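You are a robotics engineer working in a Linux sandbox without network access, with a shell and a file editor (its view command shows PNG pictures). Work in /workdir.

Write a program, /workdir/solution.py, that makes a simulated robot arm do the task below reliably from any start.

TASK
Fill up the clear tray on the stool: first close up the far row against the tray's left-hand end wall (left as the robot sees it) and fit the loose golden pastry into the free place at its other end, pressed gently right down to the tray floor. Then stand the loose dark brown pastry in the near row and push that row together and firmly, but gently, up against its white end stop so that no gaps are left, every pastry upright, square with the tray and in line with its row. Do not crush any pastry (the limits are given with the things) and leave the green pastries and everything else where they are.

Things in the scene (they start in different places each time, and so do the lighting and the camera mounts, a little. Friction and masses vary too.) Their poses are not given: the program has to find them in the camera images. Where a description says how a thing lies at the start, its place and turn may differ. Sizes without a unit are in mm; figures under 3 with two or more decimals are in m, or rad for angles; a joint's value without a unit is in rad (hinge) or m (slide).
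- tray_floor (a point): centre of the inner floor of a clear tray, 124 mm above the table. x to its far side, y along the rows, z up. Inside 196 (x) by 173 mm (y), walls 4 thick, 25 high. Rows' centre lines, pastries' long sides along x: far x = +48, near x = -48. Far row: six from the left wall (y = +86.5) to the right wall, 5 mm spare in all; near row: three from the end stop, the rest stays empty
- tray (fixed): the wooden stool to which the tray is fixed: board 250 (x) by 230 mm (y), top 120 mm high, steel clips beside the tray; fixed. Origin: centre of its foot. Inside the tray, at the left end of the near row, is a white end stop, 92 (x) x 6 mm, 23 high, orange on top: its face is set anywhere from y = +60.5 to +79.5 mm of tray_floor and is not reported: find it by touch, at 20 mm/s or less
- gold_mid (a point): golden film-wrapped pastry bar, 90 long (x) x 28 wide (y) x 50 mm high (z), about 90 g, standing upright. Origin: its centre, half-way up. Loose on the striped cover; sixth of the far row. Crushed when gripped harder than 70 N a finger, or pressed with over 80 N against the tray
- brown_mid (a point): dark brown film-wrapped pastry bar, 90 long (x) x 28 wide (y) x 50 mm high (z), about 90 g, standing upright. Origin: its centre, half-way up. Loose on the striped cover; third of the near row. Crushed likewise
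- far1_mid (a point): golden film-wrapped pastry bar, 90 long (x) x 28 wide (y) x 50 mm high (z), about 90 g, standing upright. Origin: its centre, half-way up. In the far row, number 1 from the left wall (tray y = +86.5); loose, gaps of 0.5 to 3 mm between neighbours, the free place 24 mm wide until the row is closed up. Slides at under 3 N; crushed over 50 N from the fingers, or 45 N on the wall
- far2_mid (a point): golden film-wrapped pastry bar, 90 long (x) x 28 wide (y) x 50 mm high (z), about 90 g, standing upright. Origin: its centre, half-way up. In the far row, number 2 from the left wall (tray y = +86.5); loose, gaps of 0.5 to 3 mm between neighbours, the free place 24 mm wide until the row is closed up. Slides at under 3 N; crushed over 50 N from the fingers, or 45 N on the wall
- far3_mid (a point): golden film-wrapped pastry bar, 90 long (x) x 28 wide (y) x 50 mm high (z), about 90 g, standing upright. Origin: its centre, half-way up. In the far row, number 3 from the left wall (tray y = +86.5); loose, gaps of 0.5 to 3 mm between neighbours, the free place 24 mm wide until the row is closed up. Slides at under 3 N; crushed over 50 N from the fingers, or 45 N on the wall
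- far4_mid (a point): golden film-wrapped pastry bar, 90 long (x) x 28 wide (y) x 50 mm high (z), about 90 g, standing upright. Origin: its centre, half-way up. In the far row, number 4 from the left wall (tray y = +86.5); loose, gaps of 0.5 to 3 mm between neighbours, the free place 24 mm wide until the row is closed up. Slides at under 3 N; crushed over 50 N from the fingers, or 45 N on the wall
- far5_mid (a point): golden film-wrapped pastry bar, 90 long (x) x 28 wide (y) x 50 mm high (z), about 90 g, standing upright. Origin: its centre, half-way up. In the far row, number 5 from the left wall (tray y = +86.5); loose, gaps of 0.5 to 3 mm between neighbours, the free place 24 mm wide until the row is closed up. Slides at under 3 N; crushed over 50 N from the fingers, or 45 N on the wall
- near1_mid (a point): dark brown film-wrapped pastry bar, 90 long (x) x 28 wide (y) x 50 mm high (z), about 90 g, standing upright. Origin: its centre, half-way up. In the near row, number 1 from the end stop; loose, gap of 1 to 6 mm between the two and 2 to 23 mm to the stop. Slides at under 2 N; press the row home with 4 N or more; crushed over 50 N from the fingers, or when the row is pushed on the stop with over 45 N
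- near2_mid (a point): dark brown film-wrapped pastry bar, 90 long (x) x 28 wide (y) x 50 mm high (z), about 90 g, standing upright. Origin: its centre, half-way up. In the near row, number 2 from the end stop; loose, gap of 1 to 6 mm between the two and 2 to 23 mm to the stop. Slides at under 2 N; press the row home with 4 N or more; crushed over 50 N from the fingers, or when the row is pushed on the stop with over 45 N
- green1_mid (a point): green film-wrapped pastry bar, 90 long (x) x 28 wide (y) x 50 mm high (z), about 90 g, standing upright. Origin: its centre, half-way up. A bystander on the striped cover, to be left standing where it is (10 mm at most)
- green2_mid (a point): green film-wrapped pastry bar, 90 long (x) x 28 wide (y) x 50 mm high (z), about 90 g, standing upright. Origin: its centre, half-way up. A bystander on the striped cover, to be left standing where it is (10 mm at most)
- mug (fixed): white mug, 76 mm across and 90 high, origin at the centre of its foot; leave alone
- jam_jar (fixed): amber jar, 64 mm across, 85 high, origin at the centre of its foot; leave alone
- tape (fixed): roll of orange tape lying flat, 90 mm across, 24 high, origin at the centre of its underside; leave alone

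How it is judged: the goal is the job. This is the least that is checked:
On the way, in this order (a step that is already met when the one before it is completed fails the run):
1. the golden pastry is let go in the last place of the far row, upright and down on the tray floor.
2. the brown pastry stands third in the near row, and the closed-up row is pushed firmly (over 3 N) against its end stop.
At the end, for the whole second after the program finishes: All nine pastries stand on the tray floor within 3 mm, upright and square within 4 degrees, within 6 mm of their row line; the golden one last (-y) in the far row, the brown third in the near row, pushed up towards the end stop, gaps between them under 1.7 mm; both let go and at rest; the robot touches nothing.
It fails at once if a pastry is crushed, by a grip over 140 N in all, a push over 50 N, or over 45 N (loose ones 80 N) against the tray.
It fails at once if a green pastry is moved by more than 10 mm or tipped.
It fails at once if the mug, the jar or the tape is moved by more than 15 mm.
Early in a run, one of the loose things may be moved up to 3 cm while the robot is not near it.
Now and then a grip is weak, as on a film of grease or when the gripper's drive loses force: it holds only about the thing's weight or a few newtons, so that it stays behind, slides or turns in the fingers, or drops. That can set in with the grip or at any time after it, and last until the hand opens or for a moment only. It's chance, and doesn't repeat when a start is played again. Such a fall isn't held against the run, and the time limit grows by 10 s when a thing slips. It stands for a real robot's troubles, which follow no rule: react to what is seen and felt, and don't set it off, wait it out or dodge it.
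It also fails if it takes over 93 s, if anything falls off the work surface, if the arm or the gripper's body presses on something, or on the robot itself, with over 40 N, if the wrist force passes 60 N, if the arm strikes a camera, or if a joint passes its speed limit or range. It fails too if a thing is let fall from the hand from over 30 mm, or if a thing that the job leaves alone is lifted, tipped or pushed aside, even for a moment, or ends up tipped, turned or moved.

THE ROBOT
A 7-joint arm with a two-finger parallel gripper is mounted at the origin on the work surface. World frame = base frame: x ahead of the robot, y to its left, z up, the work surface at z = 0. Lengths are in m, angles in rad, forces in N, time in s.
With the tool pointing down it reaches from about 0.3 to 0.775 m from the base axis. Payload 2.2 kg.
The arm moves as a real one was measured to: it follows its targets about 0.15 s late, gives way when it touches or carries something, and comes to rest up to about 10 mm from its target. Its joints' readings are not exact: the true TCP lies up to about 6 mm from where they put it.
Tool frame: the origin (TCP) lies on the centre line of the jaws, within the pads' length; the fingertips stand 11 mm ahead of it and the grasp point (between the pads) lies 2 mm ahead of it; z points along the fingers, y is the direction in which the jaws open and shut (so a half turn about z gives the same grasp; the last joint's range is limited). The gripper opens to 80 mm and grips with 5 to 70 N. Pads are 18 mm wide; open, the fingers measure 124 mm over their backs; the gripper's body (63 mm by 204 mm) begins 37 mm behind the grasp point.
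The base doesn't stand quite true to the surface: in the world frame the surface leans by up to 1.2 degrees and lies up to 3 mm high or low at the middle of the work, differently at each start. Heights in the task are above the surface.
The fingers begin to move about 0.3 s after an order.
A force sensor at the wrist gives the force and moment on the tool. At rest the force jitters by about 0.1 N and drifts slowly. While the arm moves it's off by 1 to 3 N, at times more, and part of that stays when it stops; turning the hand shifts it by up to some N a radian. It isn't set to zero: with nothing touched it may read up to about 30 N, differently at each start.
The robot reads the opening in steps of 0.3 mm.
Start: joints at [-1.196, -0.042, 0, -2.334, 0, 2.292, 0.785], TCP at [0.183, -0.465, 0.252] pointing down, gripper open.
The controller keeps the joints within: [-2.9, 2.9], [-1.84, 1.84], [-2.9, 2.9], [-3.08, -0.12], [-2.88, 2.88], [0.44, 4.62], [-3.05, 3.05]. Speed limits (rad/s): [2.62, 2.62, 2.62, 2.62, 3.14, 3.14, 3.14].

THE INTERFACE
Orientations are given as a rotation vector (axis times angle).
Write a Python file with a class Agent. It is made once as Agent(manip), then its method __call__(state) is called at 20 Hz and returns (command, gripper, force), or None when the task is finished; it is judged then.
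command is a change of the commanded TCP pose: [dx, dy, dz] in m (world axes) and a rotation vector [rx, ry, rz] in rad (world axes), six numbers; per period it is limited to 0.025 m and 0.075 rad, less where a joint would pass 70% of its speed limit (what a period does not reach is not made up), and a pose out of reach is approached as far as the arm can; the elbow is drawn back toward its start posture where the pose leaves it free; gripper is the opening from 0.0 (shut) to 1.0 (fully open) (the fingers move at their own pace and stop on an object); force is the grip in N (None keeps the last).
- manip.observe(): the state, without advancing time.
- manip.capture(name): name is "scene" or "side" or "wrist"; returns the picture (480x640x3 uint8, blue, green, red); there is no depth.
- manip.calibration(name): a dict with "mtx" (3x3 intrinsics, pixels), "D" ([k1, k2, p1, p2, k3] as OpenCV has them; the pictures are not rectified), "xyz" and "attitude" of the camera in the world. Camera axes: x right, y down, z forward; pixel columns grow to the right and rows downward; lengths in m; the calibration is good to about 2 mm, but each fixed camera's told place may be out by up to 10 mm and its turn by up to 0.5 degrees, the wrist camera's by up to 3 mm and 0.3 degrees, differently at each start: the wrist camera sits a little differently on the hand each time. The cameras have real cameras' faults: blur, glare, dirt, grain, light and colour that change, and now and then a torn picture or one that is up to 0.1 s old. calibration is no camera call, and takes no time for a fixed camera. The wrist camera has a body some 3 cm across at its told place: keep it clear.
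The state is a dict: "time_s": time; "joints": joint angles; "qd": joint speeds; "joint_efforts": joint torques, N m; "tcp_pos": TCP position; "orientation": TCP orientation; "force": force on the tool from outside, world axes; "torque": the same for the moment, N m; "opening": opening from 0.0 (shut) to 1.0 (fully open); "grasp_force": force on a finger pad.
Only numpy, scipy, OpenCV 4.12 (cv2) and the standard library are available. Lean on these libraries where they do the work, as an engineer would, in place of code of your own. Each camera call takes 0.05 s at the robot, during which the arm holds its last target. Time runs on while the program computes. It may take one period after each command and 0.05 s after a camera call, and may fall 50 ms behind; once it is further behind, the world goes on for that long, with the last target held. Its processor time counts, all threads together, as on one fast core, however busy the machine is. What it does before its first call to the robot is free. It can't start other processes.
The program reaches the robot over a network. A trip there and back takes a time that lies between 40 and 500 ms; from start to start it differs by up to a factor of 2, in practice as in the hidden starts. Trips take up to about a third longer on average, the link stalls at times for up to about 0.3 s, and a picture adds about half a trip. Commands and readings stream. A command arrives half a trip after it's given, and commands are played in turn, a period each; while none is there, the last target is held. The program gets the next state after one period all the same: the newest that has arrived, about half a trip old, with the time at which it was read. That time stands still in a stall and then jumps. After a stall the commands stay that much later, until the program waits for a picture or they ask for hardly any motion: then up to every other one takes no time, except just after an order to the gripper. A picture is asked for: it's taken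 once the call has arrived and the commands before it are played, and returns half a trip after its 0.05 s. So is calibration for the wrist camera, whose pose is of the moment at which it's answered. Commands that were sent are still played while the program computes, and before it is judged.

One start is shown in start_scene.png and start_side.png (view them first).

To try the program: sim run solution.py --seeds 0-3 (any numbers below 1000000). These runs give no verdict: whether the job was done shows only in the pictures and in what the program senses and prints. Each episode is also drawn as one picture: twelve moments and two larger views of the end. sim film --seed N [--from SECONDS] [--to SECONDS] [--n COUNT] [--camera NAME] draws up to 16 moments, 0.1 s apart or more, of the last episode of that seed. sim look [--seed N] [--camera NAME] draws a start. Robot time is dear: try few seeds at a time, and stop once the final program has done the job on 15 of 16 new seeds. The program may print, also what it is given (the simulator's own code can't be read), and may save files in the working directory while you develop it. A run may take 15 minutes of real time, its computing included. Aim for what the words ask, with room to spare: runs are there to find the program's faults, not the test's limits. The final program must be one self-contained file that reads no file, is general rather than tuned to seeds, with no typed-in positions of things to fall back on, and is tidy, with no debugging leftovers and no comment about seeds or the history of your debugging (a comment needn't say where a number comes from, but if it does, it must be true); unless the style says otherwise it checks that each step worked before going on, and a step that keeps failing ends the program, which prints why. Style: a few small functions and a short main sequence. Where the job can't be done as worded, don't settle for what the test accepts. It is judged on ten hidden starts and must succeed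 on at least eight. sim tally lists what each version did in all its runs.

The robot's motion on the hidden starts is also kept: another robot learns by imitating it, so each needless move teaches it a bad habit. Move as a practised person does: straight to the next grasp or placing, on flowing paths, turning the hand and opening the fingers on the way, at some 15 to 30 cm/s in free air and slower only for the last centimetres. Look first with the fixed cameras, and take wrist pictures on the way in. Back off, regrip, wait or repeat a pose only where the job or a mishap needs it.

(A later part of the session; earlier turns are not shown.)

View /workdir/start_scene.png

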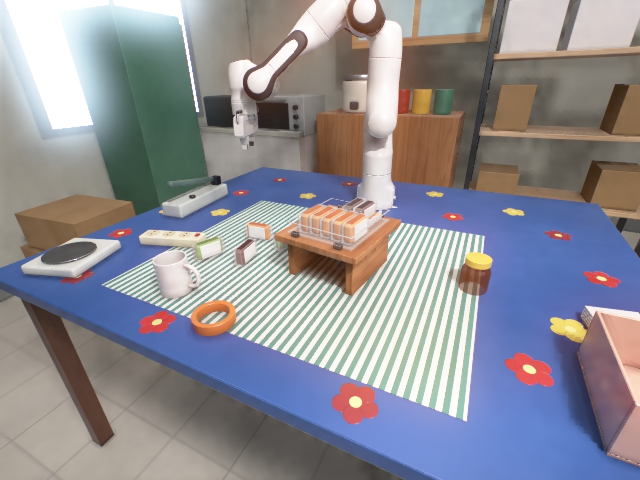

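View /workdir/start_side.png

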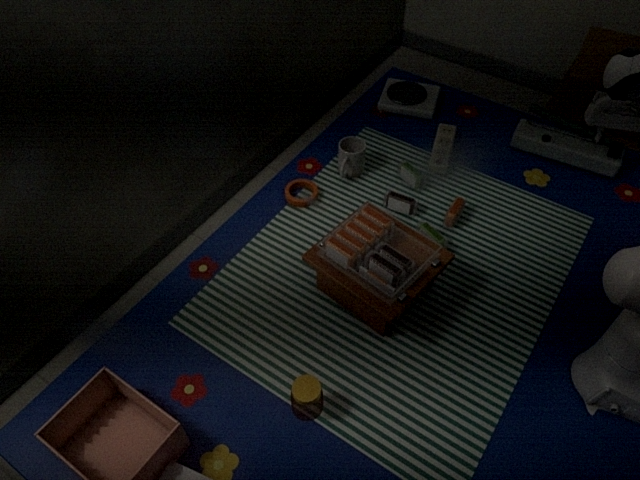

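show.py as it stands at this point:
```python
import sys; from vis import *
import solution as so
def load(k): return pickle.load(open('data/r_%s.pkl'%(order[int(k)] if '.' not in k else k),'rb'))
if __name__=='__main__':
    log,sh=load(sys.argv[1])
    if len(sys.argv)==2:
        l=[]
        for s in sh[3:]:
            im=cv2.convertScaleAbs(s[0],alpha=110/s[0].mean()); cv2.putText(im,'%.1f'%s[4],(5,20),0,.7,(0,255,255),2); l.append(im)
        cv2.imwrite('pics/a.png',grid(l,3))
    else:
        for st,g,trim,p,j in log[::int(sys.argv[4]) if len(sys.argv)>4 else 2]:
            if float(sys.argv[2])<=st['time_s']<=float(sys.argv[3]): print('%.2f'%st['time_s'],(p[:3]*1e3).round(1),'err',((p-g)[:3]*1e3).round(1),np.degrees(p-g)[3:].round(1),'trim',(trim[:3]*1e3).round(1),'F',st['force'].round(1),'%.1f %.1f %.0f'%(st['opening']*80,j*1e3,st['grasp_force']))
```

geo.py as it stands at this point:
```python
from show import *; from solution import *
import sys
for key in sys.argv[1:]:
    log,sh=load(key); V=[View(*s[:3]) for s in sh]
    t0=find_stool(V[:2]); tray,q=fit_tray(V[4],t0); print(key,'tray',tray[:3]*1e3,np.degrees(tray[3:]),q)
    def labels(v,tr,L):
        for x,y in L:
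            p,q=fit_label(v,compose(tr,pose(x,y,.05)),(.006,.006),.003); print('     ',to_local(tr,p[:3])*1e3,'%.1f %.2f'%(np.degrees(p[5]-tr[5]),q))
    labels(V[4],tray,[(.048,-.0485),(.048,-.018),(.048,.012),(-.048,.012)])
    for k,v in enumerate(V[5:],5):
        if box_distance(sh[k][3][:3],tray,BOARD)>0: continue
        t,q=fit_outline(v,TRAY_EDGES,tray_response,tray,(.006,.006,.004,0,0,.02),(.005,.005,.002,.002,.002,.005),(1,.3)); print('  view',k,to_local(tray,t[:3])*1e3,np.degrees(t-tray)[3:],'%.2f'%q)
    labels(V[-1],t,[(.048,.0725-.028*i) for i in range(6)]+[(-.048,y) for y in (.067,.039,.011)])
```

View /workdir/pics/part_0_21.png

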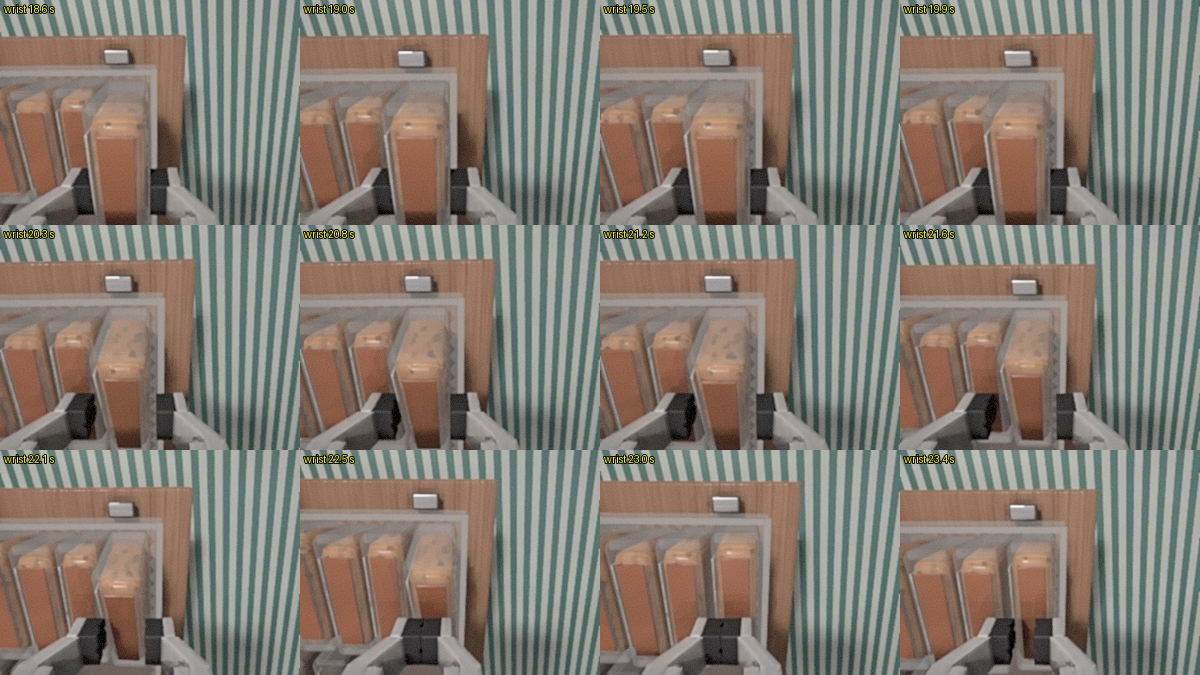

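```bash
cd /workdir && sed -n 262,490p solution.py
```

```bash
cd /workdir && python3 show.py 21 16.5 25 2; python3 geo.py 0 1 15 21; sim film --seed 21 --from 18.6 --to 23.4 --n 12 --camera scene
```

```text
        basis[2, :3] = (eye - pivot) / (eye - pivot)[2]
        jacobian = np.c_[sight, np.cross(middles, sight)] @ basis.T

        def responses(change):
            return response[rows, np.clip(np.rint(change @ jacobian.T / PROFILE_STEP).astype(int) + n, 0, 2 * n)]

        change, prior = np.zeros(6), (guess - p) * [0, 0, 1, 1, 1, 0]
        for pair in ([1, 5], [0, 2], [1, 5]):
            trials = np.tile(change, (41 * 41, 1))
            trials[:, pair] = plane(0, (20, 20), 1)[..., :2].reshape(-1, 2) / 20 * scale * np.take(span, pair)
            change = trials[np.argmax(responses(trials).sum(1) - 0.05 * ((trials[:, 2] - prior[2]) / sigma[2]) ** 2)]
        start, p = p, compose(p, change @ basis)
    near = (response * (np.abs(across - (jacobian @ change)[:, None]) < 0.0008)).clip(0)
    peak = (near - 0.8 * near.max(1, keepdims=True)).clip(1e-9)
    offsets = peak @ across / peak.sum(1)
    for _ in range(4):
        weighted = jacobian.T * near.max(1) / (1 + ((jacobian @ change - offsets) / 0.0003) ** 2) ** 2 / 0.0002 ** 2
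        change = np.linalg.solve(weighted @ jacobian + np.diag(sigma ** -2), weighted @ offsets + prior / sigma ** 2)
    return compose(start, change @ basis), responses(change).sum() / max(seen.sum(), len(edges) / 2)


def fit_tray(view, guess):
    return fit_outline(view, TRAY_EDGES, tray_response, guess, span=(0.025, 0.025, 0.015, 0, 0, 0.1),
                       sigma=(1, 1, 0.008, 0.007, 0.007, 1), rounds=(1, 0.3, 0.1), pivot=(0, -WALL_Y, WALL_TOP))


def fit_label(view, guess, reach=(0.006, 0.006), height=0.004, pitch=1e-4):
    return fit_outline(view, LABEL_EDGES, label_response, guess, span=(*reach, 2.5 * height, 0, 0, 0.15),
                       sigma=(0.01, 0.01, height, 1e-4, pitch, 0.1), rounds=(1, 0.25))


# ---------------------------------------------------------------- motion

def unwound(p):
    """The same hand pose, its yaw written as the wrist has to turn to it."""
    middle = np.arctan2(p[1], p[0]) + np.pi / 4
    return np.r_[p[:5], middle + wrap(p[5] - middle)]


def wrist_allows(p):
    return abs(unwound(p)[5] - np.arctan2(p[1], p[0]) - np.pi / 4) < 2.93


def twist(a, b):
    """The shift and rotation vector that take pose b to pose a."""
    return np.r_[a[:3] - b[:3], (turn(a) * turn(b).inv()).as_rotvec()]


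def twisted(p, change):
    return np.r_[p[:3] + change[:3], (Rotation.from_rotvec(change[3:]) * turn(p)).as_euler("xyz")]


def arm_jacobian(joints, tcp):
    links = zip((0, 0, 0, 0.0825, -0.0825, 0, 0.088), (0.333, 0, 0.316, 0, 0.384, 0, 0), (0, -1, 1, 1, -1, 1, 1))
    origin, frame, columns = np.zeros(3), Rotation.identity(), []
    for (a, d, side), angle in zip(links, joints):
        origin = origin + frame.apply([a, -side * d, d * (side == 0)])
        frame = frame * Rotation.from_euler("XZ", [side * np.pi / 2, angle])
        spin = frame.apply([0, 0, 1])
        columns.append(np.r_[np.cross(spin, tcp - origin), spin])
    return np.transpose(columns)


class Robot:
    """Smooth paths, corrected so that the yielding arm really follows them, the fingers and the wrist camera."""

    FLIP = Rotation.from_euler("x", np.pi)
    # The arm as a spring, fitted to recorded motion: how far the target must lead to overcome each joint's drag.
    JOINT_SPRING, TOOL_SPRING = np.diag([40, 30, 50, 25, 35, 25, 10]), np.diag([170, 170, 170, 5, 5, 5])
    FRICTION = np.array([0.35, 0.62, 0.25, 0.25, 0.7, 0.76, 0.27])
    DAMPING = np.array([7.0, 5.2, 8.6, 6.0, 3.9, 3.3, 1.3])
    INERTIA = np.array([1.0, 0.6, 0.5, 0.3, 0.13, 0.16, 0.06])

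    def __init__(self, manip):
        self.manip, self.state = manip, manip.observe()
        self.goal = self.sent = self.pose()
        self.goals = np.tile(self.goal, (11, 1))
        self.trim, self.sliding = np.zeros(6), np.zeros(7)
        self.pressing = np.zeros(3)
        self.jaws, self.mount, self.lens = JAWS, None, None

    def pose(self):
        attitude = Rotation.from_rotvec(self.state["orientation"]) * self.FLIP
        return unwound(np.r_[self.state["tcp_pos"], attitude.as_euler("xyz")])

    def opening(self):
        return self.state["opening"] * JAWS

    def empty(self):
        return self.opening() < WIDTH / 2

    def at_rest(self):
        speed = arm_jacobian(self.state["joints"], self.state["tcp_pos"]) @ self.state["qd"]
        return np.linalg.norm(speed * np.repeat([1, 0.15], 3)) < 0.01 and np.abs(self.goal - self.pose())[:3].max() < 0.008

    def lead(self):
        """How far the target has to lead the path, two periods back, to move the arm along it."""
        ahead, after, here, before, behind = (twist(goal, self.goals[-3]) for goal in self.goals[:-6:-1])
        jacobian = arm_jacobian(self.state["joints"], self.state["tcp_pos"])
        speed, gain = (np.linalg.pinv(jacobian) @ v for v in ((after - before) / 0.1, (ahead + behind - 2 * here) / 0.01))
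        self.sliding = np.clip(self.sliding + np.clip(speed * PERIOD / 0.002, -0.6, 0.6), -1, 1)
        drag = self.FRICTION * self.sliding + self.DAMPING * speed + self.INERTIA * gain
        return jacobian @ np.linalg.solve(self.JOINT_SPRING + jacobian.T @ self.TOOL_SPRING @ jacobian, drag)

    def learn_trim(self):
        """Integrate the distance from the recent path, which does not depend on how late the readings are."""
        recent = np.linspace(self.goals[:-5], self.goals[1:-4], 8).reshape(-1, 6)
        here, weights = self.pose(), np.repeat([1, 0.2], 3)
        error = twist(recent[np.linalg.norm((recent - here) * weights, axis=1).argmin()], here)
        error[:3] -= self.pressing * (self.pressing @ error[:3])
        pace, limit = np.linalg.norm((self.goals[-4] - self.goals[-8]) * weights) / 0.2, np.repeat([0.01, 0.04], 3)
        self.trim = np.clip(self.trim + 0.1 * error / (1 + (pace / 0.12) ** 2), -limit, limit)

    def step(self, goal):
        self.goal, self.goals = goal, np.vstack([self.goals[1:], goal])
        self.learn_trim()
        command = twist(twisted(self.goals[-3], self.trim + self.lead()), self.sent)
        command /= max(1, np.linalg.norm(command[:3]) / 0.022, np.linalg.norm(command[3:]) / 0.072)
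        self.sent = twisted(self.sent, command)
        yield command, self.jaws / JAWS, GRIP_FORCE

    def path(self, legs):
        """Goals, one a period, along legs given as (pose, speed), with the corners rounded."""
        way = np.array([self.goal] + [unwound(p) for p, _ in legs])
        shifts, turns = np.linalg.norm(np.diff(way, axis=0).reshape(-1, 2, 3), axis=2).T
        times = np.r_[0, np.cumsum(np.maximum(shifts / [speed for _, speed in legs], turns / 1.1))]
        window = np.hanning(11)[1:-1]
        ticks = np.arange(2 - len(window), times[-1] / PERIOD + len(window)) * PERIOD
        return np.transpose([np.convolve(np.interp(ticks, times, c), window / window.sum(), "valid") for c in way.T])

    def move(self, *legs, unless=lambda: False):
        """Move along the legs; brake and return False if the condition comes about."""
        for goal in self.path(legs):
            if unless():
                for _ in range(6):
                    yield from self.step(self.goal + 0.7 * (self.goal - self.goals[-2]))
                return False
            yield from self.step(goal)
        return True

    def lower(self, *legs):
        """Move down along the legs; stop and return False if something is in the way."""
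        rest, goals = self.state["force"][2], self.path(legs)
        for k in range(len(goals) + 8):
            if self.state["force"][2] - rest > 6:
                self.pressing = np.array([0, 0, -1.0])
                self.ease()
                return False
            if k >= len(goals) and self.pose()[2] < goals[-1][2] + 0.002:
                break
            yield from self.step(goals[min(k, len(goals) - 1)])
        return True

    def press(self, direction, travel, force, speed=CREEP):
        """Creep along a direction until the force is felt, and keep it on; False if not within the travel."""
        rest, start, self.pressing = self.state["force"], self.pose(), direction
        for _ in range(int((travel + 0.003 * force) / speed / PERIOD) + 8):
            if (rest - self.state["force"]) @ direction > force:
                return True
            if (self.pose() - start)[:3] @ direction > travel:
                break
            yield from self.step(self.goal + pose(*direction * speed * PERIOD))
        return False

    def ease(self):
        """Stop pressing: take the goal back to where the hand was held up."""
        back = pose(*self.pressing * (self.pressing @ (self.pose() - self.goal)[:3]))
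        self.goal, self.pressing = self.goal + back, np.zeros(3)
        self.goals[:] = self.goal

    def wait(self, seconds, until=lambda: False):
        for _ in range(round(seconds / PERIOD)):
            if until():
                break
            yield from self.step(self.goal)

    def set_jaws(self, opening):
        """Order an opening and wait until the fingers have reached it or grip something."""
        self.jaws = opening
        yield from self.wait(0.35)
        yield from self.wait(0.8, lambda: abs(self.opening() - opening) < 0.002
                             or (opening < self.opening() and self.state["grasp_force"] > 20))

    def calibrate(self):
        """Find the wrist camera's true place on the hand."""
        self.lens = self.manip.calibration("wrist")
        told = np.r_[self.lens["xyz"], Rotation.from_rotvec(self.lens["attitude"]).as_euler("xyz")]
        for _ in range(3):
            shift = camera_shift(View(self.manip.capture("wrist"), self.lens), self.pose())
            if shift is not None:
                told[:3] += shift
                break
        self.mount = compose(inverse(self.pose()), told)

    def look(self):
        """A wrist picture, taken as soon as the hand has come to rest."""
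        yield from self.wait(0.15)
        yield from self.wait(1.0, self.at_rest)
        image = self.manip.capture("wrist")
        self.state = self.manip.observe()
        camera = compose(self.pose(), self.mount)
        return View(image, dict(self.lens, xyz=camera[:3], attitude=turn(camera).as_rotvec()), self.opening())


def route(start, target, tray, hanging=0.0):
    """Legs straight to the target that rise over the stool, with room for what hangs below the fingertips."""
    way = np.linspace(unwound(start), unwound(target), 13)
    lift = tray[2] + HEIGHT + TIP + hanging + 0.015 - 0.6 * (box_distance(way[:, :3], tray, BOARD) - 0.07).clip(0)
    way[:, 2] = np.maximum.reduce([way[:, 2], lift, np.full(len(way), min(HEIGHT + HOVER, target[2]))])
    return [(way[0], 0.18)] + [(p, FAST) for p in (*way[1:], target)]


# ---------------------------------------------------------------- grasps

def hand_points():
    """Points on the underside of the hand: fingertips opened for a grasp, body and camera."""
    tips = [outline((FINGER_HALF, 0.0075), -TIP, 1, 1).reshape(-1, 3) + [0, y, 0] for y in (-0.0275, 0.0275)]
    body = [outline((0.0315, y), 0.035, 3, 8).reshape(-1, 3) for y in (0.102, 0.08, 0.06, 0.04)]
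    return np.vstack([*tips, *body, outline((0.02, 0.02), 0.06, 1, 1).reshape(-1, 3) + [0.074, -0.014, 0]])


def grasp_choices():
    """Grasps relative to a pastry's top, the plainest first: off-centre, leaning or askew only where needed."""
    choices = itertools.product((0, 0.012, -0.012, 0.024, -0.024), np.radians([0, 5, -5, 10, -10, 16, -16, 22, -22]),
                                np.radians([0, 15, -15, 30, -30, 45, -45]))
    return sorted(((abs(x) / 0.012 + abs(roll) / 0.06 + abs(yaw) / 0.1, pose(x, roll=roll, yaw=yaw))
                   for x, roll, yaw in choices), key=lambda choice: choice[0])
```

```text
16.50 [526.5  85.  249.4] err [ -1.8 -62.7   1.5] [  0.4  -0.3 -19.5] trim [ 2.3 -0.3  0.8] F [-8.8  8.  -1.8] 27.6 0.0 30
16.60 [526.1 107.5 250.2] err [ -2.7 -56.9   3.6] [  0.3  -0.4 -17.6] trim [ 2.3 -0.4  0.8] F [-8.4  8.1 -1.4] 27.6 0.0 30
16.70 [527.1 130.  248.1] err [ -2.  -42.3   3. ] [  0.2  -0.4 -13.5] trim [ 2.4 -0.5  0.8] F [-9.1  7.7 -2.7] 27.6 0.0 30
16.80 [528.8 150.6 245.5] err [ -0.4 -23.4   1.3] [ 0.2 -0.3 -8.3] trim [ 2.4 -0.6  0.9] F [-9.9  8.9 -2. ] 27.6 0.0 30
16.90 [529.7 165.2 243.5] err [ 0.5 -8.8 -0.7] [ 0.1 -0.4 -4.1] trim [ 2.3 -0.9  1.1] F [-9.1  9.3 -2.8] 27.6 0.0 30
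17.00 [529.4 171.9 242. ] err [ 0.2 -2.1 -2.2] [-0.1 -0.3 -1.7] trim [ 2.2 -1.2  1.7] F [-8.7  9.6 -2.1] 27.6 0.0 30
17.10 [528.9 173.5 241.4] err [-0.3 -0.5 -2.8] [-0.2 -0.3 -0.6] trim [ 2.2 -1.2  2.4] F [-9.   8.9 -2.2] 27.6 0.0 30
17.20 [529.1 173.2 241.5] err [-0.  -0.8 -2.7] [-0.2 -0.3  0. ] trim [ 2.2 -1.1  2.9] F [-9.1  8.6 -1.9] 27.6 0.0 30
17.30 [529.8 172.5 241.9] err [ 0.6 -1.5 -2.3] [-0.2 -0.4  0.4] trim [ 2.2 -0.8  3.4] F [-9.   8.6 -2.4] 27.6 0.0 30
17.51 [530.6 172.6 242.7] err [ 1.4 -1.3 -1.3] [-0.2 -0.5  0.7] trim [ 1.9 -0.5  3.7] F [-8.9  8.5 -2. ] 27.6 0.0 30
17.61 [530.7 173.1 242.8] err [ 1.5 -0.9  0.4] [-0.3 -0.6  0.7] trim [ 1.6 -0.3  4. ] F [-9.1  8.6 -2.2] 27.6 0.0 30
17.71 [530.7 173.1 242.8] err [ 1.5 -0.9  3.8] [-0.3 -0.6  0.7] trim [ 1.3 -0.1  4.2] F [-9.1  8.6 -2.2] 27.6 0.0 30
17.81 [530.7 172.9 242.6] err [ 1.5 -1.   8.4] [-0.3 -0.6  0.7] trim [1.  0.1 4.3] F [-9.2  8.6 -1.9] 27.6 0.0 30
17.91 [530.5 172.8 241.4] err [ 1.3 -1.1 12.1] [-0.4 -0.5  0.7] trim [0.7 0.3 4.3] F [-9.2  8.3 -1.8] 27.6 0.0 30
18.01 [529.7 172.6 237.9] err [ 0.5 -1.6 13.3] [-0.5 -0.2  0.7] trim [0.6 0.5 4.3] F [-8.5  8.2 -1.9] 27.6 0.0 30
18.11 [529.1 172.6 232.8] err [-0.3 -2.3 12.4] [-0.6  0.   0.4] trim [0.6 0.7 4.3] F [-9.2  8.2 -1.9] 27.6 0.0 30
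18.21 [528.8 173.  227.4] err [-0.7 -2.9 11. ] [-0.6  0.1  0. ] trim [0.6 0.9 4.3] F [-9.4  8.9 -2.2] 27.6 0.0 30
18.31 [528.9 173.6 222.7] err [-0.7 -3.  10.5] [-0.6  0.2 -0.1] trim [0.7 1.1 4.3] F [-9.4  8.8 -2.4] 27.6 0.0 30
18.41 [529.2 174.5 218.6] err [-0.4 -2.3 11.1] [-0.5  0.2 -0.2] trim [0.8 1.2 4.3] F [-9.4  8.8 -2. ] 27.6 0.0 30
18.51 [529.5 175.5 214.7] err [-0.2 -1.4 12.2] [-0.4  0.1 -0.2] trim [0.8 1.4 4.4] F [-9.2  8.8 -1.4] 27.6 0.0 30
18.61 [529.6 176.2 210.4] err [-0.1 -0.7 12.7] [-0.4  0.1 -0.2] trim [0.8 1.5 4.4] F [-9.7  8.9 -1.5] 27.6 0.0 30
18.71 [529.6 176.3 205.8] err [-0.1 -0.5 11.7] [-0.3 -0.  -0.2] trim [0.8 1.6 4.4] F [-9.1  8.8 -1.8] 27.6 0.0 30
18.81 [529.6 176.2 200.8] err [-0.1 -0.6  8.5] [-0.3 -0.  -0.2] trim [0.8 1.7 4.4] F [-8.8  8.2 -2.2] 27.6 0.0 30
18.91 [529.6 175.9 196.3] err [-0.1 -0.9  4.4] [-0.2 -0.  -0.2] trim [0.8 1.8 4.4] F [-9.2  8.5 -2.6] 27.6 0.0 30
19.01 [529.4 175.6 193.1] err [-0.3 -1.8  1.2] [-0.3  0.  -0.2] trim [0.8 1.9 4.4] F [-8.8  8.7 -2. ] 27.6 0.0 30
19.11 [529.5 176.  192.1] err [-0.4 -2.6  0.2] [-0.3 -0.  -0.2] trim [0.9 1.9 4.4] F [-9.   8.6 -2. ] 27.6 0.0 30
19.21 [529.5 176.1 192. ] err [-0.6 -3.7  0.1] [-0.3 -0.  -0.2] trim [0.9 1.9 4.4] F [-8.9  8.6 -2.1] 27.6 0.0 30
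19.31 [529.3 176.6 191.9] err [-1.  -4.4  0.1] [-0.3 -0.  -0.2] trim [0.9 1.9 4.4] F [-9.2  8.3 -2. ] 27.6 0.0 30
19.41 [529.  177.6 192. ] err [-1.4 -4.5  0.1] [-0.3 -0.  -0.1] trim [1.1 1.9 4.4] F [-9.   8.4 -2.2] 27.6 0.0 30
19.51 [529.1 179.1 192.6] err [-1.4 -4.2  0.7] [-0.2 -0.  -0.1] trim [1.3 1.9 4.3] F [-9.   8.8 -2.1] 27.6 0.0 30
19.61 [529.3 180.5 193.1] err [-0.8  0.1  1.2] [-0.1 -0.1 -0. ] trim [1.4 1.9 4. ] F [-9.7  5.5 -2.2] 27.6 34.0 30
19.71 [529.5 180.5 193. ] err [-0.7  0.1  1.1] [-0.2 -0.1 -0.1] trim [1.6 1.8 3.8] F [-9.6  6.1 -1.4] 27.6 34.0 30
19.81 [529.6 180.2 192.9] err [-0.6 -0.2  1.1] [-0.2 -0.1 -0.1] trim [1.7 1.9 3.6] F [-8.9  8.3 -1.8] 27.6 34.0 30
19.91 [529.6 180.  192.9] err [-0.5 -0.4  1. ] [-0.1 -0.1 -0.3] trim [1.8 1.9 3.4] F [-8.9  8.3 -2. ] 27.6 34.0 30
20.01 [529.7 180.  192.9] err [-0.4 -0.4  1.1] [-0.1 -0.1 -0.4] trim [1.9 2.  3.2] F [-8.8  8.5 -1. ] 30.3 34.0 0
20.11 [530.  180.2 193.2] err [-0.2 -0.2  1.3] [-0.  -0.1 -0.4] trim [1.9 2.1 2.9] F [-9.   8.6 -1.2] 33.6 0.0 0
20.21 [530.  180.4 193.3] err [-0.1 -0.   1.4] [-0.  -0.1 -0.4] trim [2.  2.1 2.7] F [-9.1  8.4 -1. ] 33.9 0.0 0
20.31 [530.  180.4 193.2] err [-0.2  0.   1.4] [-0.  -0.1 -0.5] trim [2.  2.1 2.4] F [-9.1  8.4 -1.1] 33.9 0.0 0
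20.41 [529.9 180.5 193.1] err [-0.2  0.1  1.2] [-0.  -0.1 -0.5] trim [2.  2.1 2.1] F [-9.1  8.5 -1.2] 33.9 0.0 0
20.51 [529.9 180.4 192.9] err [-0.3 -0.   1. ] [-0.  -0.1 -0.5] trim [2.1 2.  1.9] F [-10.2   6.6   0.7] 27.6 34.0 30
20.61 [530.  180.3 192.9] err [-0.2 -0.1  1. ] [-0.1 -0.1 -0.5] trim [2.1 2.1 1.7] F [-9.7  8.1  0.3] 27.6 34.0 30
20.71 [529.9 180.3 192.9] err [-0.2 -0.1  1. ] [-0.1 -0.1 -0.5] trim [2.2 2.1 1.5] F [-9.9  8.   0.6] 27.6 34.0 30
20.81 [529.9 180.3 192.9] err [-0.2 -0.1  1. ] [-0.1 -0.1 -0.4] trim [2.2 2.1 1.3] F [-10.    8.1   0.7] 27.6 34.0 30
20.91 [529.9 180.4 192.7] err [-0.3 -0.   0.9] [-0.1 -0.  -0.4] trim [2.3 2.1 1.1] F [-9.1  8.4 -0.9] 30.3 34.0 0
21.01 [529.7 180.4 192. ] err [-0.5  0.  -0.1] [-0.1  0.  -0.3] trim [2.3 2.1 1.1] F [-8.9  8.7 -1.1] 33.6 34.0 0
21.11 [529.6 180.4 191.4] err [-0.5  0.  -2.3] [-0.1  0.1 -0.2] trim [2.4 2.1 1.1] F [-9.   8.5 -1. ] 33.9 34.0 0
21.21 [529.8 180.4 191.3] err [-0.4  0.  -5.7] [-0.1  0.1 -0.1] trim [2.5 2.1 1.2] F [-9.1  8.5 -1.1] 33.9 34.0 0
21.31 [530.5 180.6 192. ] err [ 0.3  0.2 -8.8] [-0.   0.  -0.1] trim [2.5 2.1 1.3] F [-9.3  8.3 -1.3] 33.9 34.0 0
21.41 [532.1 181.1 194. ] err [ 1.9  0.7 -9.1] [ 0.2 -0.1 -0. ] trim [2.2 2.  1.3] F [-9.5  8.7 -1.2] 33.9 34.0 0
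21.51 [533.1 181.4 197.9] err [ 2.9  1.  -5.9] [ 0.4 -0.1  0.1] trim [1.7 1.8 1.3] F [-9.1  8.4 -1.3] 33.9 34.0 0
21.61 [533.3 181.3 202. ] err [ 3.1  0.9 -1.9] [0.6 0.  0.1] trim [1.1 1.6 1.3] F [-9.5  8.4 -0.8] 33.9 0.0 0
21.71 [533.1 181.2 204.4] err [2.9 0.8 0.5] [0.8 0.1 0.1] trim [0.5 1.4 1.2] F [-9.4  8.7 -0.7] 33.9 0.0 0
21.81 [532.8 181.1 205.1] err [2.7 0.7 1.2] [0.8 0.1 0.2] trim [-0.   1.3  1. ] F [-9.3  8.5 -1.1] 33.9 0.0 0
21.91 [532.5 181.3 205. ] err [2.3 0.9 1.1] [0.8 0.2 0.2] trim [-0.5  1.1  0.8] F [-9.   8.7 -1.1] 33.9 0.0 0
22.01 [532.1 181.6 204.8] err [2.  1.2 1. ] [0.7 0.3 0.2] trim [-0.9  0.9  0.6] F [-9.1  8.5 -1.3] 31.2 0.0 0
22.11 [531.9 178.8 205.2] err [ 1.8 -1.6  1.3] [0.6 0.5 0. ] trim [-1.3  1.   0.3] F [-10.7   4.    1.6] 22.6 0.0 3
22.21 [531.7 175.2 206.4] err [ 1.5 -5.2  2.5] [ 0.4  0.7 -0.3] trim [-1.6  1.9 -0.1] F [-11.2   1.1   2.7] 12.8 0.0 5
22.31 [531.1 171.7 207. ] err [ 0.9 -8.7  3.2] [ 0.2  0.8 -0.6] trim [-1.8  3.4 -0.7] F [-10.9   0.1   2. ] 3.3 0.0 8
22.41 [529.6 175.3 207. ] err [-0.5 -5.1  4.7] [ 0.2  0.8 -0.2] trim [-1.8  4.7 -0.7] F [-9.1  8.4 -1. ] 0.6 0.0 0
22.51 [527.1 182.4 206.9] err [-3.1  2.   6.2] [0.2 0.8 0.6] trim [-1.3  4.7 -0.7] F [-9.5  8.6 -0.9] 0.6 0.0 0
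22.61 [525.4 185.6 206.3] err [-4.7  5.3  7.2] [0.2 0.9 0.9] trim [-0.5  3.8 -0.7] F [-9.3  9.2 -0.6] 0.6 0.0 0
22.71 [526.  185.7 203.7] err [-4.2  5.3  6.2] [0.4 0.5 0.9] trim [ 0.4  2.7 -0.7] F [-9.8  9.   2. ] 0.6 0.0 2
22.81 [526.6 186.5 202.9] err [-3.5  6.2  5.4] [0.5 0.2 1. ] trim [ 1.1  1.5 -0.7] F [-15.4   9.2   9.7] 0.6 0.0 6
22.91 [526.8 186.5 202.5] err [-3.3  6.1 -0.1] [0.5 0.1 1. ] trim [ 1.8  0.3 -0.7] F [-9.5  9.4  0.3] 0.6 34.0 0
23.01 [527.7 183.4 197.5] err [-2.4  3.1 -5.1] [ 0.6 -0.1  0.6] trim [ 2.3 -0.5  0. ] F [-9.4  8.1 -1.2] 0.6 34.0 0
23.11 [528.8 180.6 194. ] err [-1.3  0.2 -8.6] [ 0.5 -0.1  0.3] trim [ 2.6 -0.6  1.6] F [-8.9  8.2 -1.3] 0.6 34.0 0
23.21 [530.  179.9 194.7] err [-0.1 -0.5 -7.9] [ 0.6 -0.2  0.2] trim [ 2.7 -0.5  3.3] F [-9.1  8.6 -1.2] 0.6 34.0 0
23.31 [531.4 180.3 196.1] err [ 1.2 -0.1 -6.5] [ 0.7 -0.4  0.2] trim [ 2.5 -0.5  4.6] F [-9.3  8.6 -0.9] 3.3 34.0 0
23.41 [532.5 180.9 197.3] err [ 2.3  0.5 -5.3] [ 0.7 -0.5  0.1] trim [ 2.1 -0.6  5.7] F [-9.   8.6 -1.2] 11.9 34.0 0
23.51 [533.2 181.5 198.1] err [ 3.   1.1 -4.5] [ 0.8 -0.6  0. ] trim [ 1.6 -0.8  6.7] F [-9.2  8.7 -0.8] 21.7 34.0 0
23.61 [533.6 182.  198.7] err [ 3.5  1.6 -3.9] [ 0.8 -0.7  0. ] trim [ 0.9 -1.1  7.5] F [-9.2  8.7 -1.1] 31.2 34.0 0
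23.71 [533.9 182.2 199.1] err [ 3.8  1.8 -3.8] [ 0.7 -0.8 -0. ] trim [ 0.1 -1.4  8.2] F [-9.2  8.5 -1.2] 33.6 34.0 0
23.81 [534.1 182.2 199.5] err [ 4.   1.9 -4.9] [ 0.7 -0.8 -0. ] trim [-0.6 -1.8  8.9] F [-8.9  8.7 -1.3] 33.9 34.0 0
23.91 [534.2 182.2 200.2] err [ 4.1  1.9 -7.6] [ 0.7 -0.9 -0. ] trim [-1.4 -2.2  9.4] F [-8.9  8.5 -1.1] 33.9 34.0 0
24.01 [532.9 181.7 201.9] err [ 2.8  1.3 -9.7] [ 0.5 -0.6 -0. ] trim [-2.1 -2.5  9.6] F [-8.9  8.6 -1.6] 33.9 34.0 0
24.11 [530.  180.6 207.8] err [-0.2  0.2 -6.1] [ 0.   0.2 -0. ] trim [-2.2 -2.6  9.6] F [-9.4  8.3 -1.6] 33.9 34.0 0
24.21 [528.2 179.8 217.2] err [-2.  -0.5  2.6] [-0.2  0.6 -0. ] trim [-1.9 -2.5  8.9] F [-9.2  8.4 -0.2] 33.9 34.0 0
24.31 [527.5 179.3 223.8] err [-2.7 -1.1  9.3] [-0.3  0.7 -0. ] trim [-1.4 -2.3  7.1] F [-9.2  9.   0.2] 33.9 0.0 0
24.41 [527.3 179.  225.4] err [-2.8 -1.4 10.8] [-0.3  0.7 -0.1] trim [-0.9 -2.   5. ] F [-8.9  8.6 -1.3] 33.9 0.0 0
24.51 [527.3 178.8 225.3] err [-2.9 -1.5 10.7] [-0.3  0.7 -0.1] trim [-0.3 -1.7  2.9] F [-9.2  8.8 -1.3] 33.9 0.0 0
24.61 [527.  178.7 224.9] err [-3.2 -1.6 10.3] [-0.4  0.7 -0.1] trim [ 0.3 -1.4  0.8] F [-9.1  8.6 -1. ] 33.9 0.0 0
24.71 [526.1 178.5 223.9] err [-4.1 -1.9  9.3] [-0.4  0.9 -0.1] trim [ 1.1 -1.1 -1.1] F [-9.   8.8 -1. ] 31.2 0.0 0
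24.81 [525.3 178.3 222.5] err [-4.8 -2.   7.9] [-0.5  1.  -0.1] trim [ 2.  -0.7 -2.8] F [-9.1  8.5 -1.3] 22.3 0.0 0
24.91 [524.9 178.3 220.7] err [-5.3 -2.1  6.1] [-0.6  1.2 -0.1] trim [ 3.  -0.2 -4.1] F [-9.1  8.9 -0.4] 12.8 0.0 0
0 tray [562.58 257.21 129.21] [-0.37 -0.44 -8.39] 0.4054814797860605
      [ 45.82 -49.7   50.67] 0.3 0.39
      [ 49.2  -18.67  51.29] 0.2 0.34
      [49.25 11.72 48.76] 0.5 0.26
      [-48.44  12.63  50.01] 0.5 0.54
  view 6 [-2.56  1.46  4.34] [-0.04 -0.05 -0.07] 0.30
  view 8 [-5.47  1.32 -1.59] [ 0.05 -0.   -0.09] 0.23
  view 9 [-4.68 -0.5  -2.42] [ 0.03  0.03 -0.26] 0.36
      [54.76 73.34 48.48] 0.2 0.37
      [50.11 45.11 52.02] 0.4 0.43
      [52.09 16.29 51.52] 0.5 0.39
      [ 52.32 -12.46  50.03] 0.2 0.46
      [ 42.   -45.49  50.01] -8.6 0.00
      [ 42.   -73.49  50.01] -8.6 0.00
      [-47.05  64.31  56.54] 0.2 0.66
      [-46.4   34.19  48.34] 0.7 0.59
      [-43.43   7.71  54.75] 1.1 0.61
1 tray [512.3  276.19 126.37] [-0.07 -0.11 10.27] 0.4160244553177445
      [ 49.78 -49.34  50.26] 0.2 0.39
      [ 47.41 -18.55  50.44] -0.4 0.37
      [47.96 12.61 49.97] -0.1 0.38
      [-49.04   7.06  49.95] -0.9 0.39
  view 6 [-0.88  1.47  4.53] [-0.03 -0.07 -0.11] 0.37
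  view 8 [7.29 1.77 2.  ] [-0.06  0.01 -0.08] 0.21
  view 9 [-0.74  3.15  2.22] [ 0.02  0.03 -0.15] 0.36
      [47.75 71.59 49.19] -0.1 0.32
      [49.9  44.11 47.28] -0.2 0.37
      [49.84 15.47 46.29] 0.1 0.43
      [ 48.4  -13.28  48.33] 0.3 0.51
      [ 52.52 -41.45  47.81] 0.6 0.61
      [ 49.16 -73.4   49.9 ] -1.1 0.49
      [-46.64  60.53  48.39] -4.4 0.36
      [-49.96  32.25  48.87] -5.2 0.40
      [-45.19   9.04  48.42] -10.9 0.52
15 tray [590.84 130.15 122.86] [-0.19 -0.33 -8.03] 0.41655921936035156
      [ 46.64 -49.77  53.12] 0.0 0.45
      [ 46.82 -21.47  54.71] 0.7 0.46
      [47.43  9.46 53.24] 0.9 0.43
      [-51.61  14.05  47.63] 1.0 0.55
  view 6 [-2.04 -0.08  2.1 ] [-0.   -0.05  0.19] 0.33
  view 8 [-6.05  1.44 -0.18] [0.01 0.   0.13] 0.20
      [42.   66.46 50.02] -8.6 0.00
      [42.   38.47 50.02] -8.6 0.00
      [42.   10.47 50.02] -8.6 0.00
      [ 42.   -17.53  50.02] -8.6 0.00
      [ 42.   -45.52  50.02] -8.6 0.00
      [ 42.   -73.52  50.02] -8.6 0.00
      [-53.99  60.96  50.02] -8.6 0.00
      [-53.99  32.97  50.02] -8.6 0.00
      [-53.99   4.97  50.02] -8.6 0.00
21 tray [492.03 250.85 127.24] [-0.42 -0.19 -7.13] 0.3964977945600237
      [ 48.23 -48.47  52.08] -0.5 0.41
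      [ 48.24 -18.45  49.73] -0.5 0.42
      [50.28 10.94 51.07] 1.0 0.36
      [-48.22  11.92  49.77] -0.2 0.65
  view 6 [-0.17 -0.09  3.04] [-0.02 -0.04  0.13] 0.32
  view 8 [6.87 1.81 2.87] [-0.08 -0.    0.06] 0.21
  view 9 [0.35 0.35 0.63] [ 0.02 -0.03  0.18] 0.43
      [50.21 73.62 47.9 ] -1.2 0.45
      [50.9  45.75 50.62] 0.1 0.43
      [51.84 17.33 49.52] 0.2 0.41
      [ 48.48 -10.51  50.67] 0.0 0.42
      [ 42.01 -45.51  49.98] -8.6 0.00
      [ 42.01 -73.51  49.98] -8.6 0.00
      [-48.82  59.29  48.94] -0.1 0.34
      [-48.41  32.22  51.39] -1.8 0.30
      [-42.82   4.54  52.05] -0.3 0.31
picture: /workdir/pics/part_1_21.png
```

View /workdir/pics/part_1_21.png

```bash
cd /workdir && python3 show.py 21; ls -t pics | head -20; sim --help 2>&1 | head -30
```

View /workdir/pics/a.png

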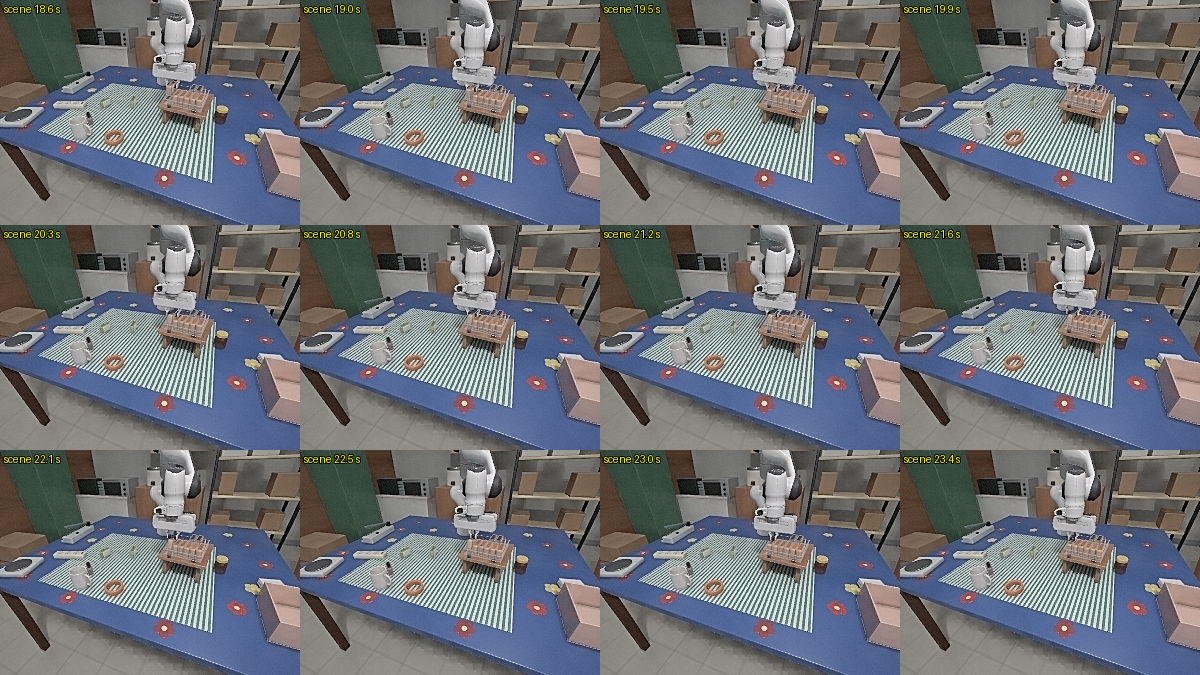

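```text
a.png
part_1_21.png
part_0_21.png
s21.png
s15.png
s1.png
film_39_21.png
film_39_15.png
film_39_1.png
film_39_0.png
film_35_0.png
film_34_0.png
film_33_0.png
b.png
c.png
film_32_21.png
film_32_19.png
film_32_15.png
film_32_12.png
film_32_11.png
usage: sim [-h] {run,look,film,tally} ...

positional arguments:
  {run,look,film,tally}

options:
  -h, --help            show this help message and exit
```

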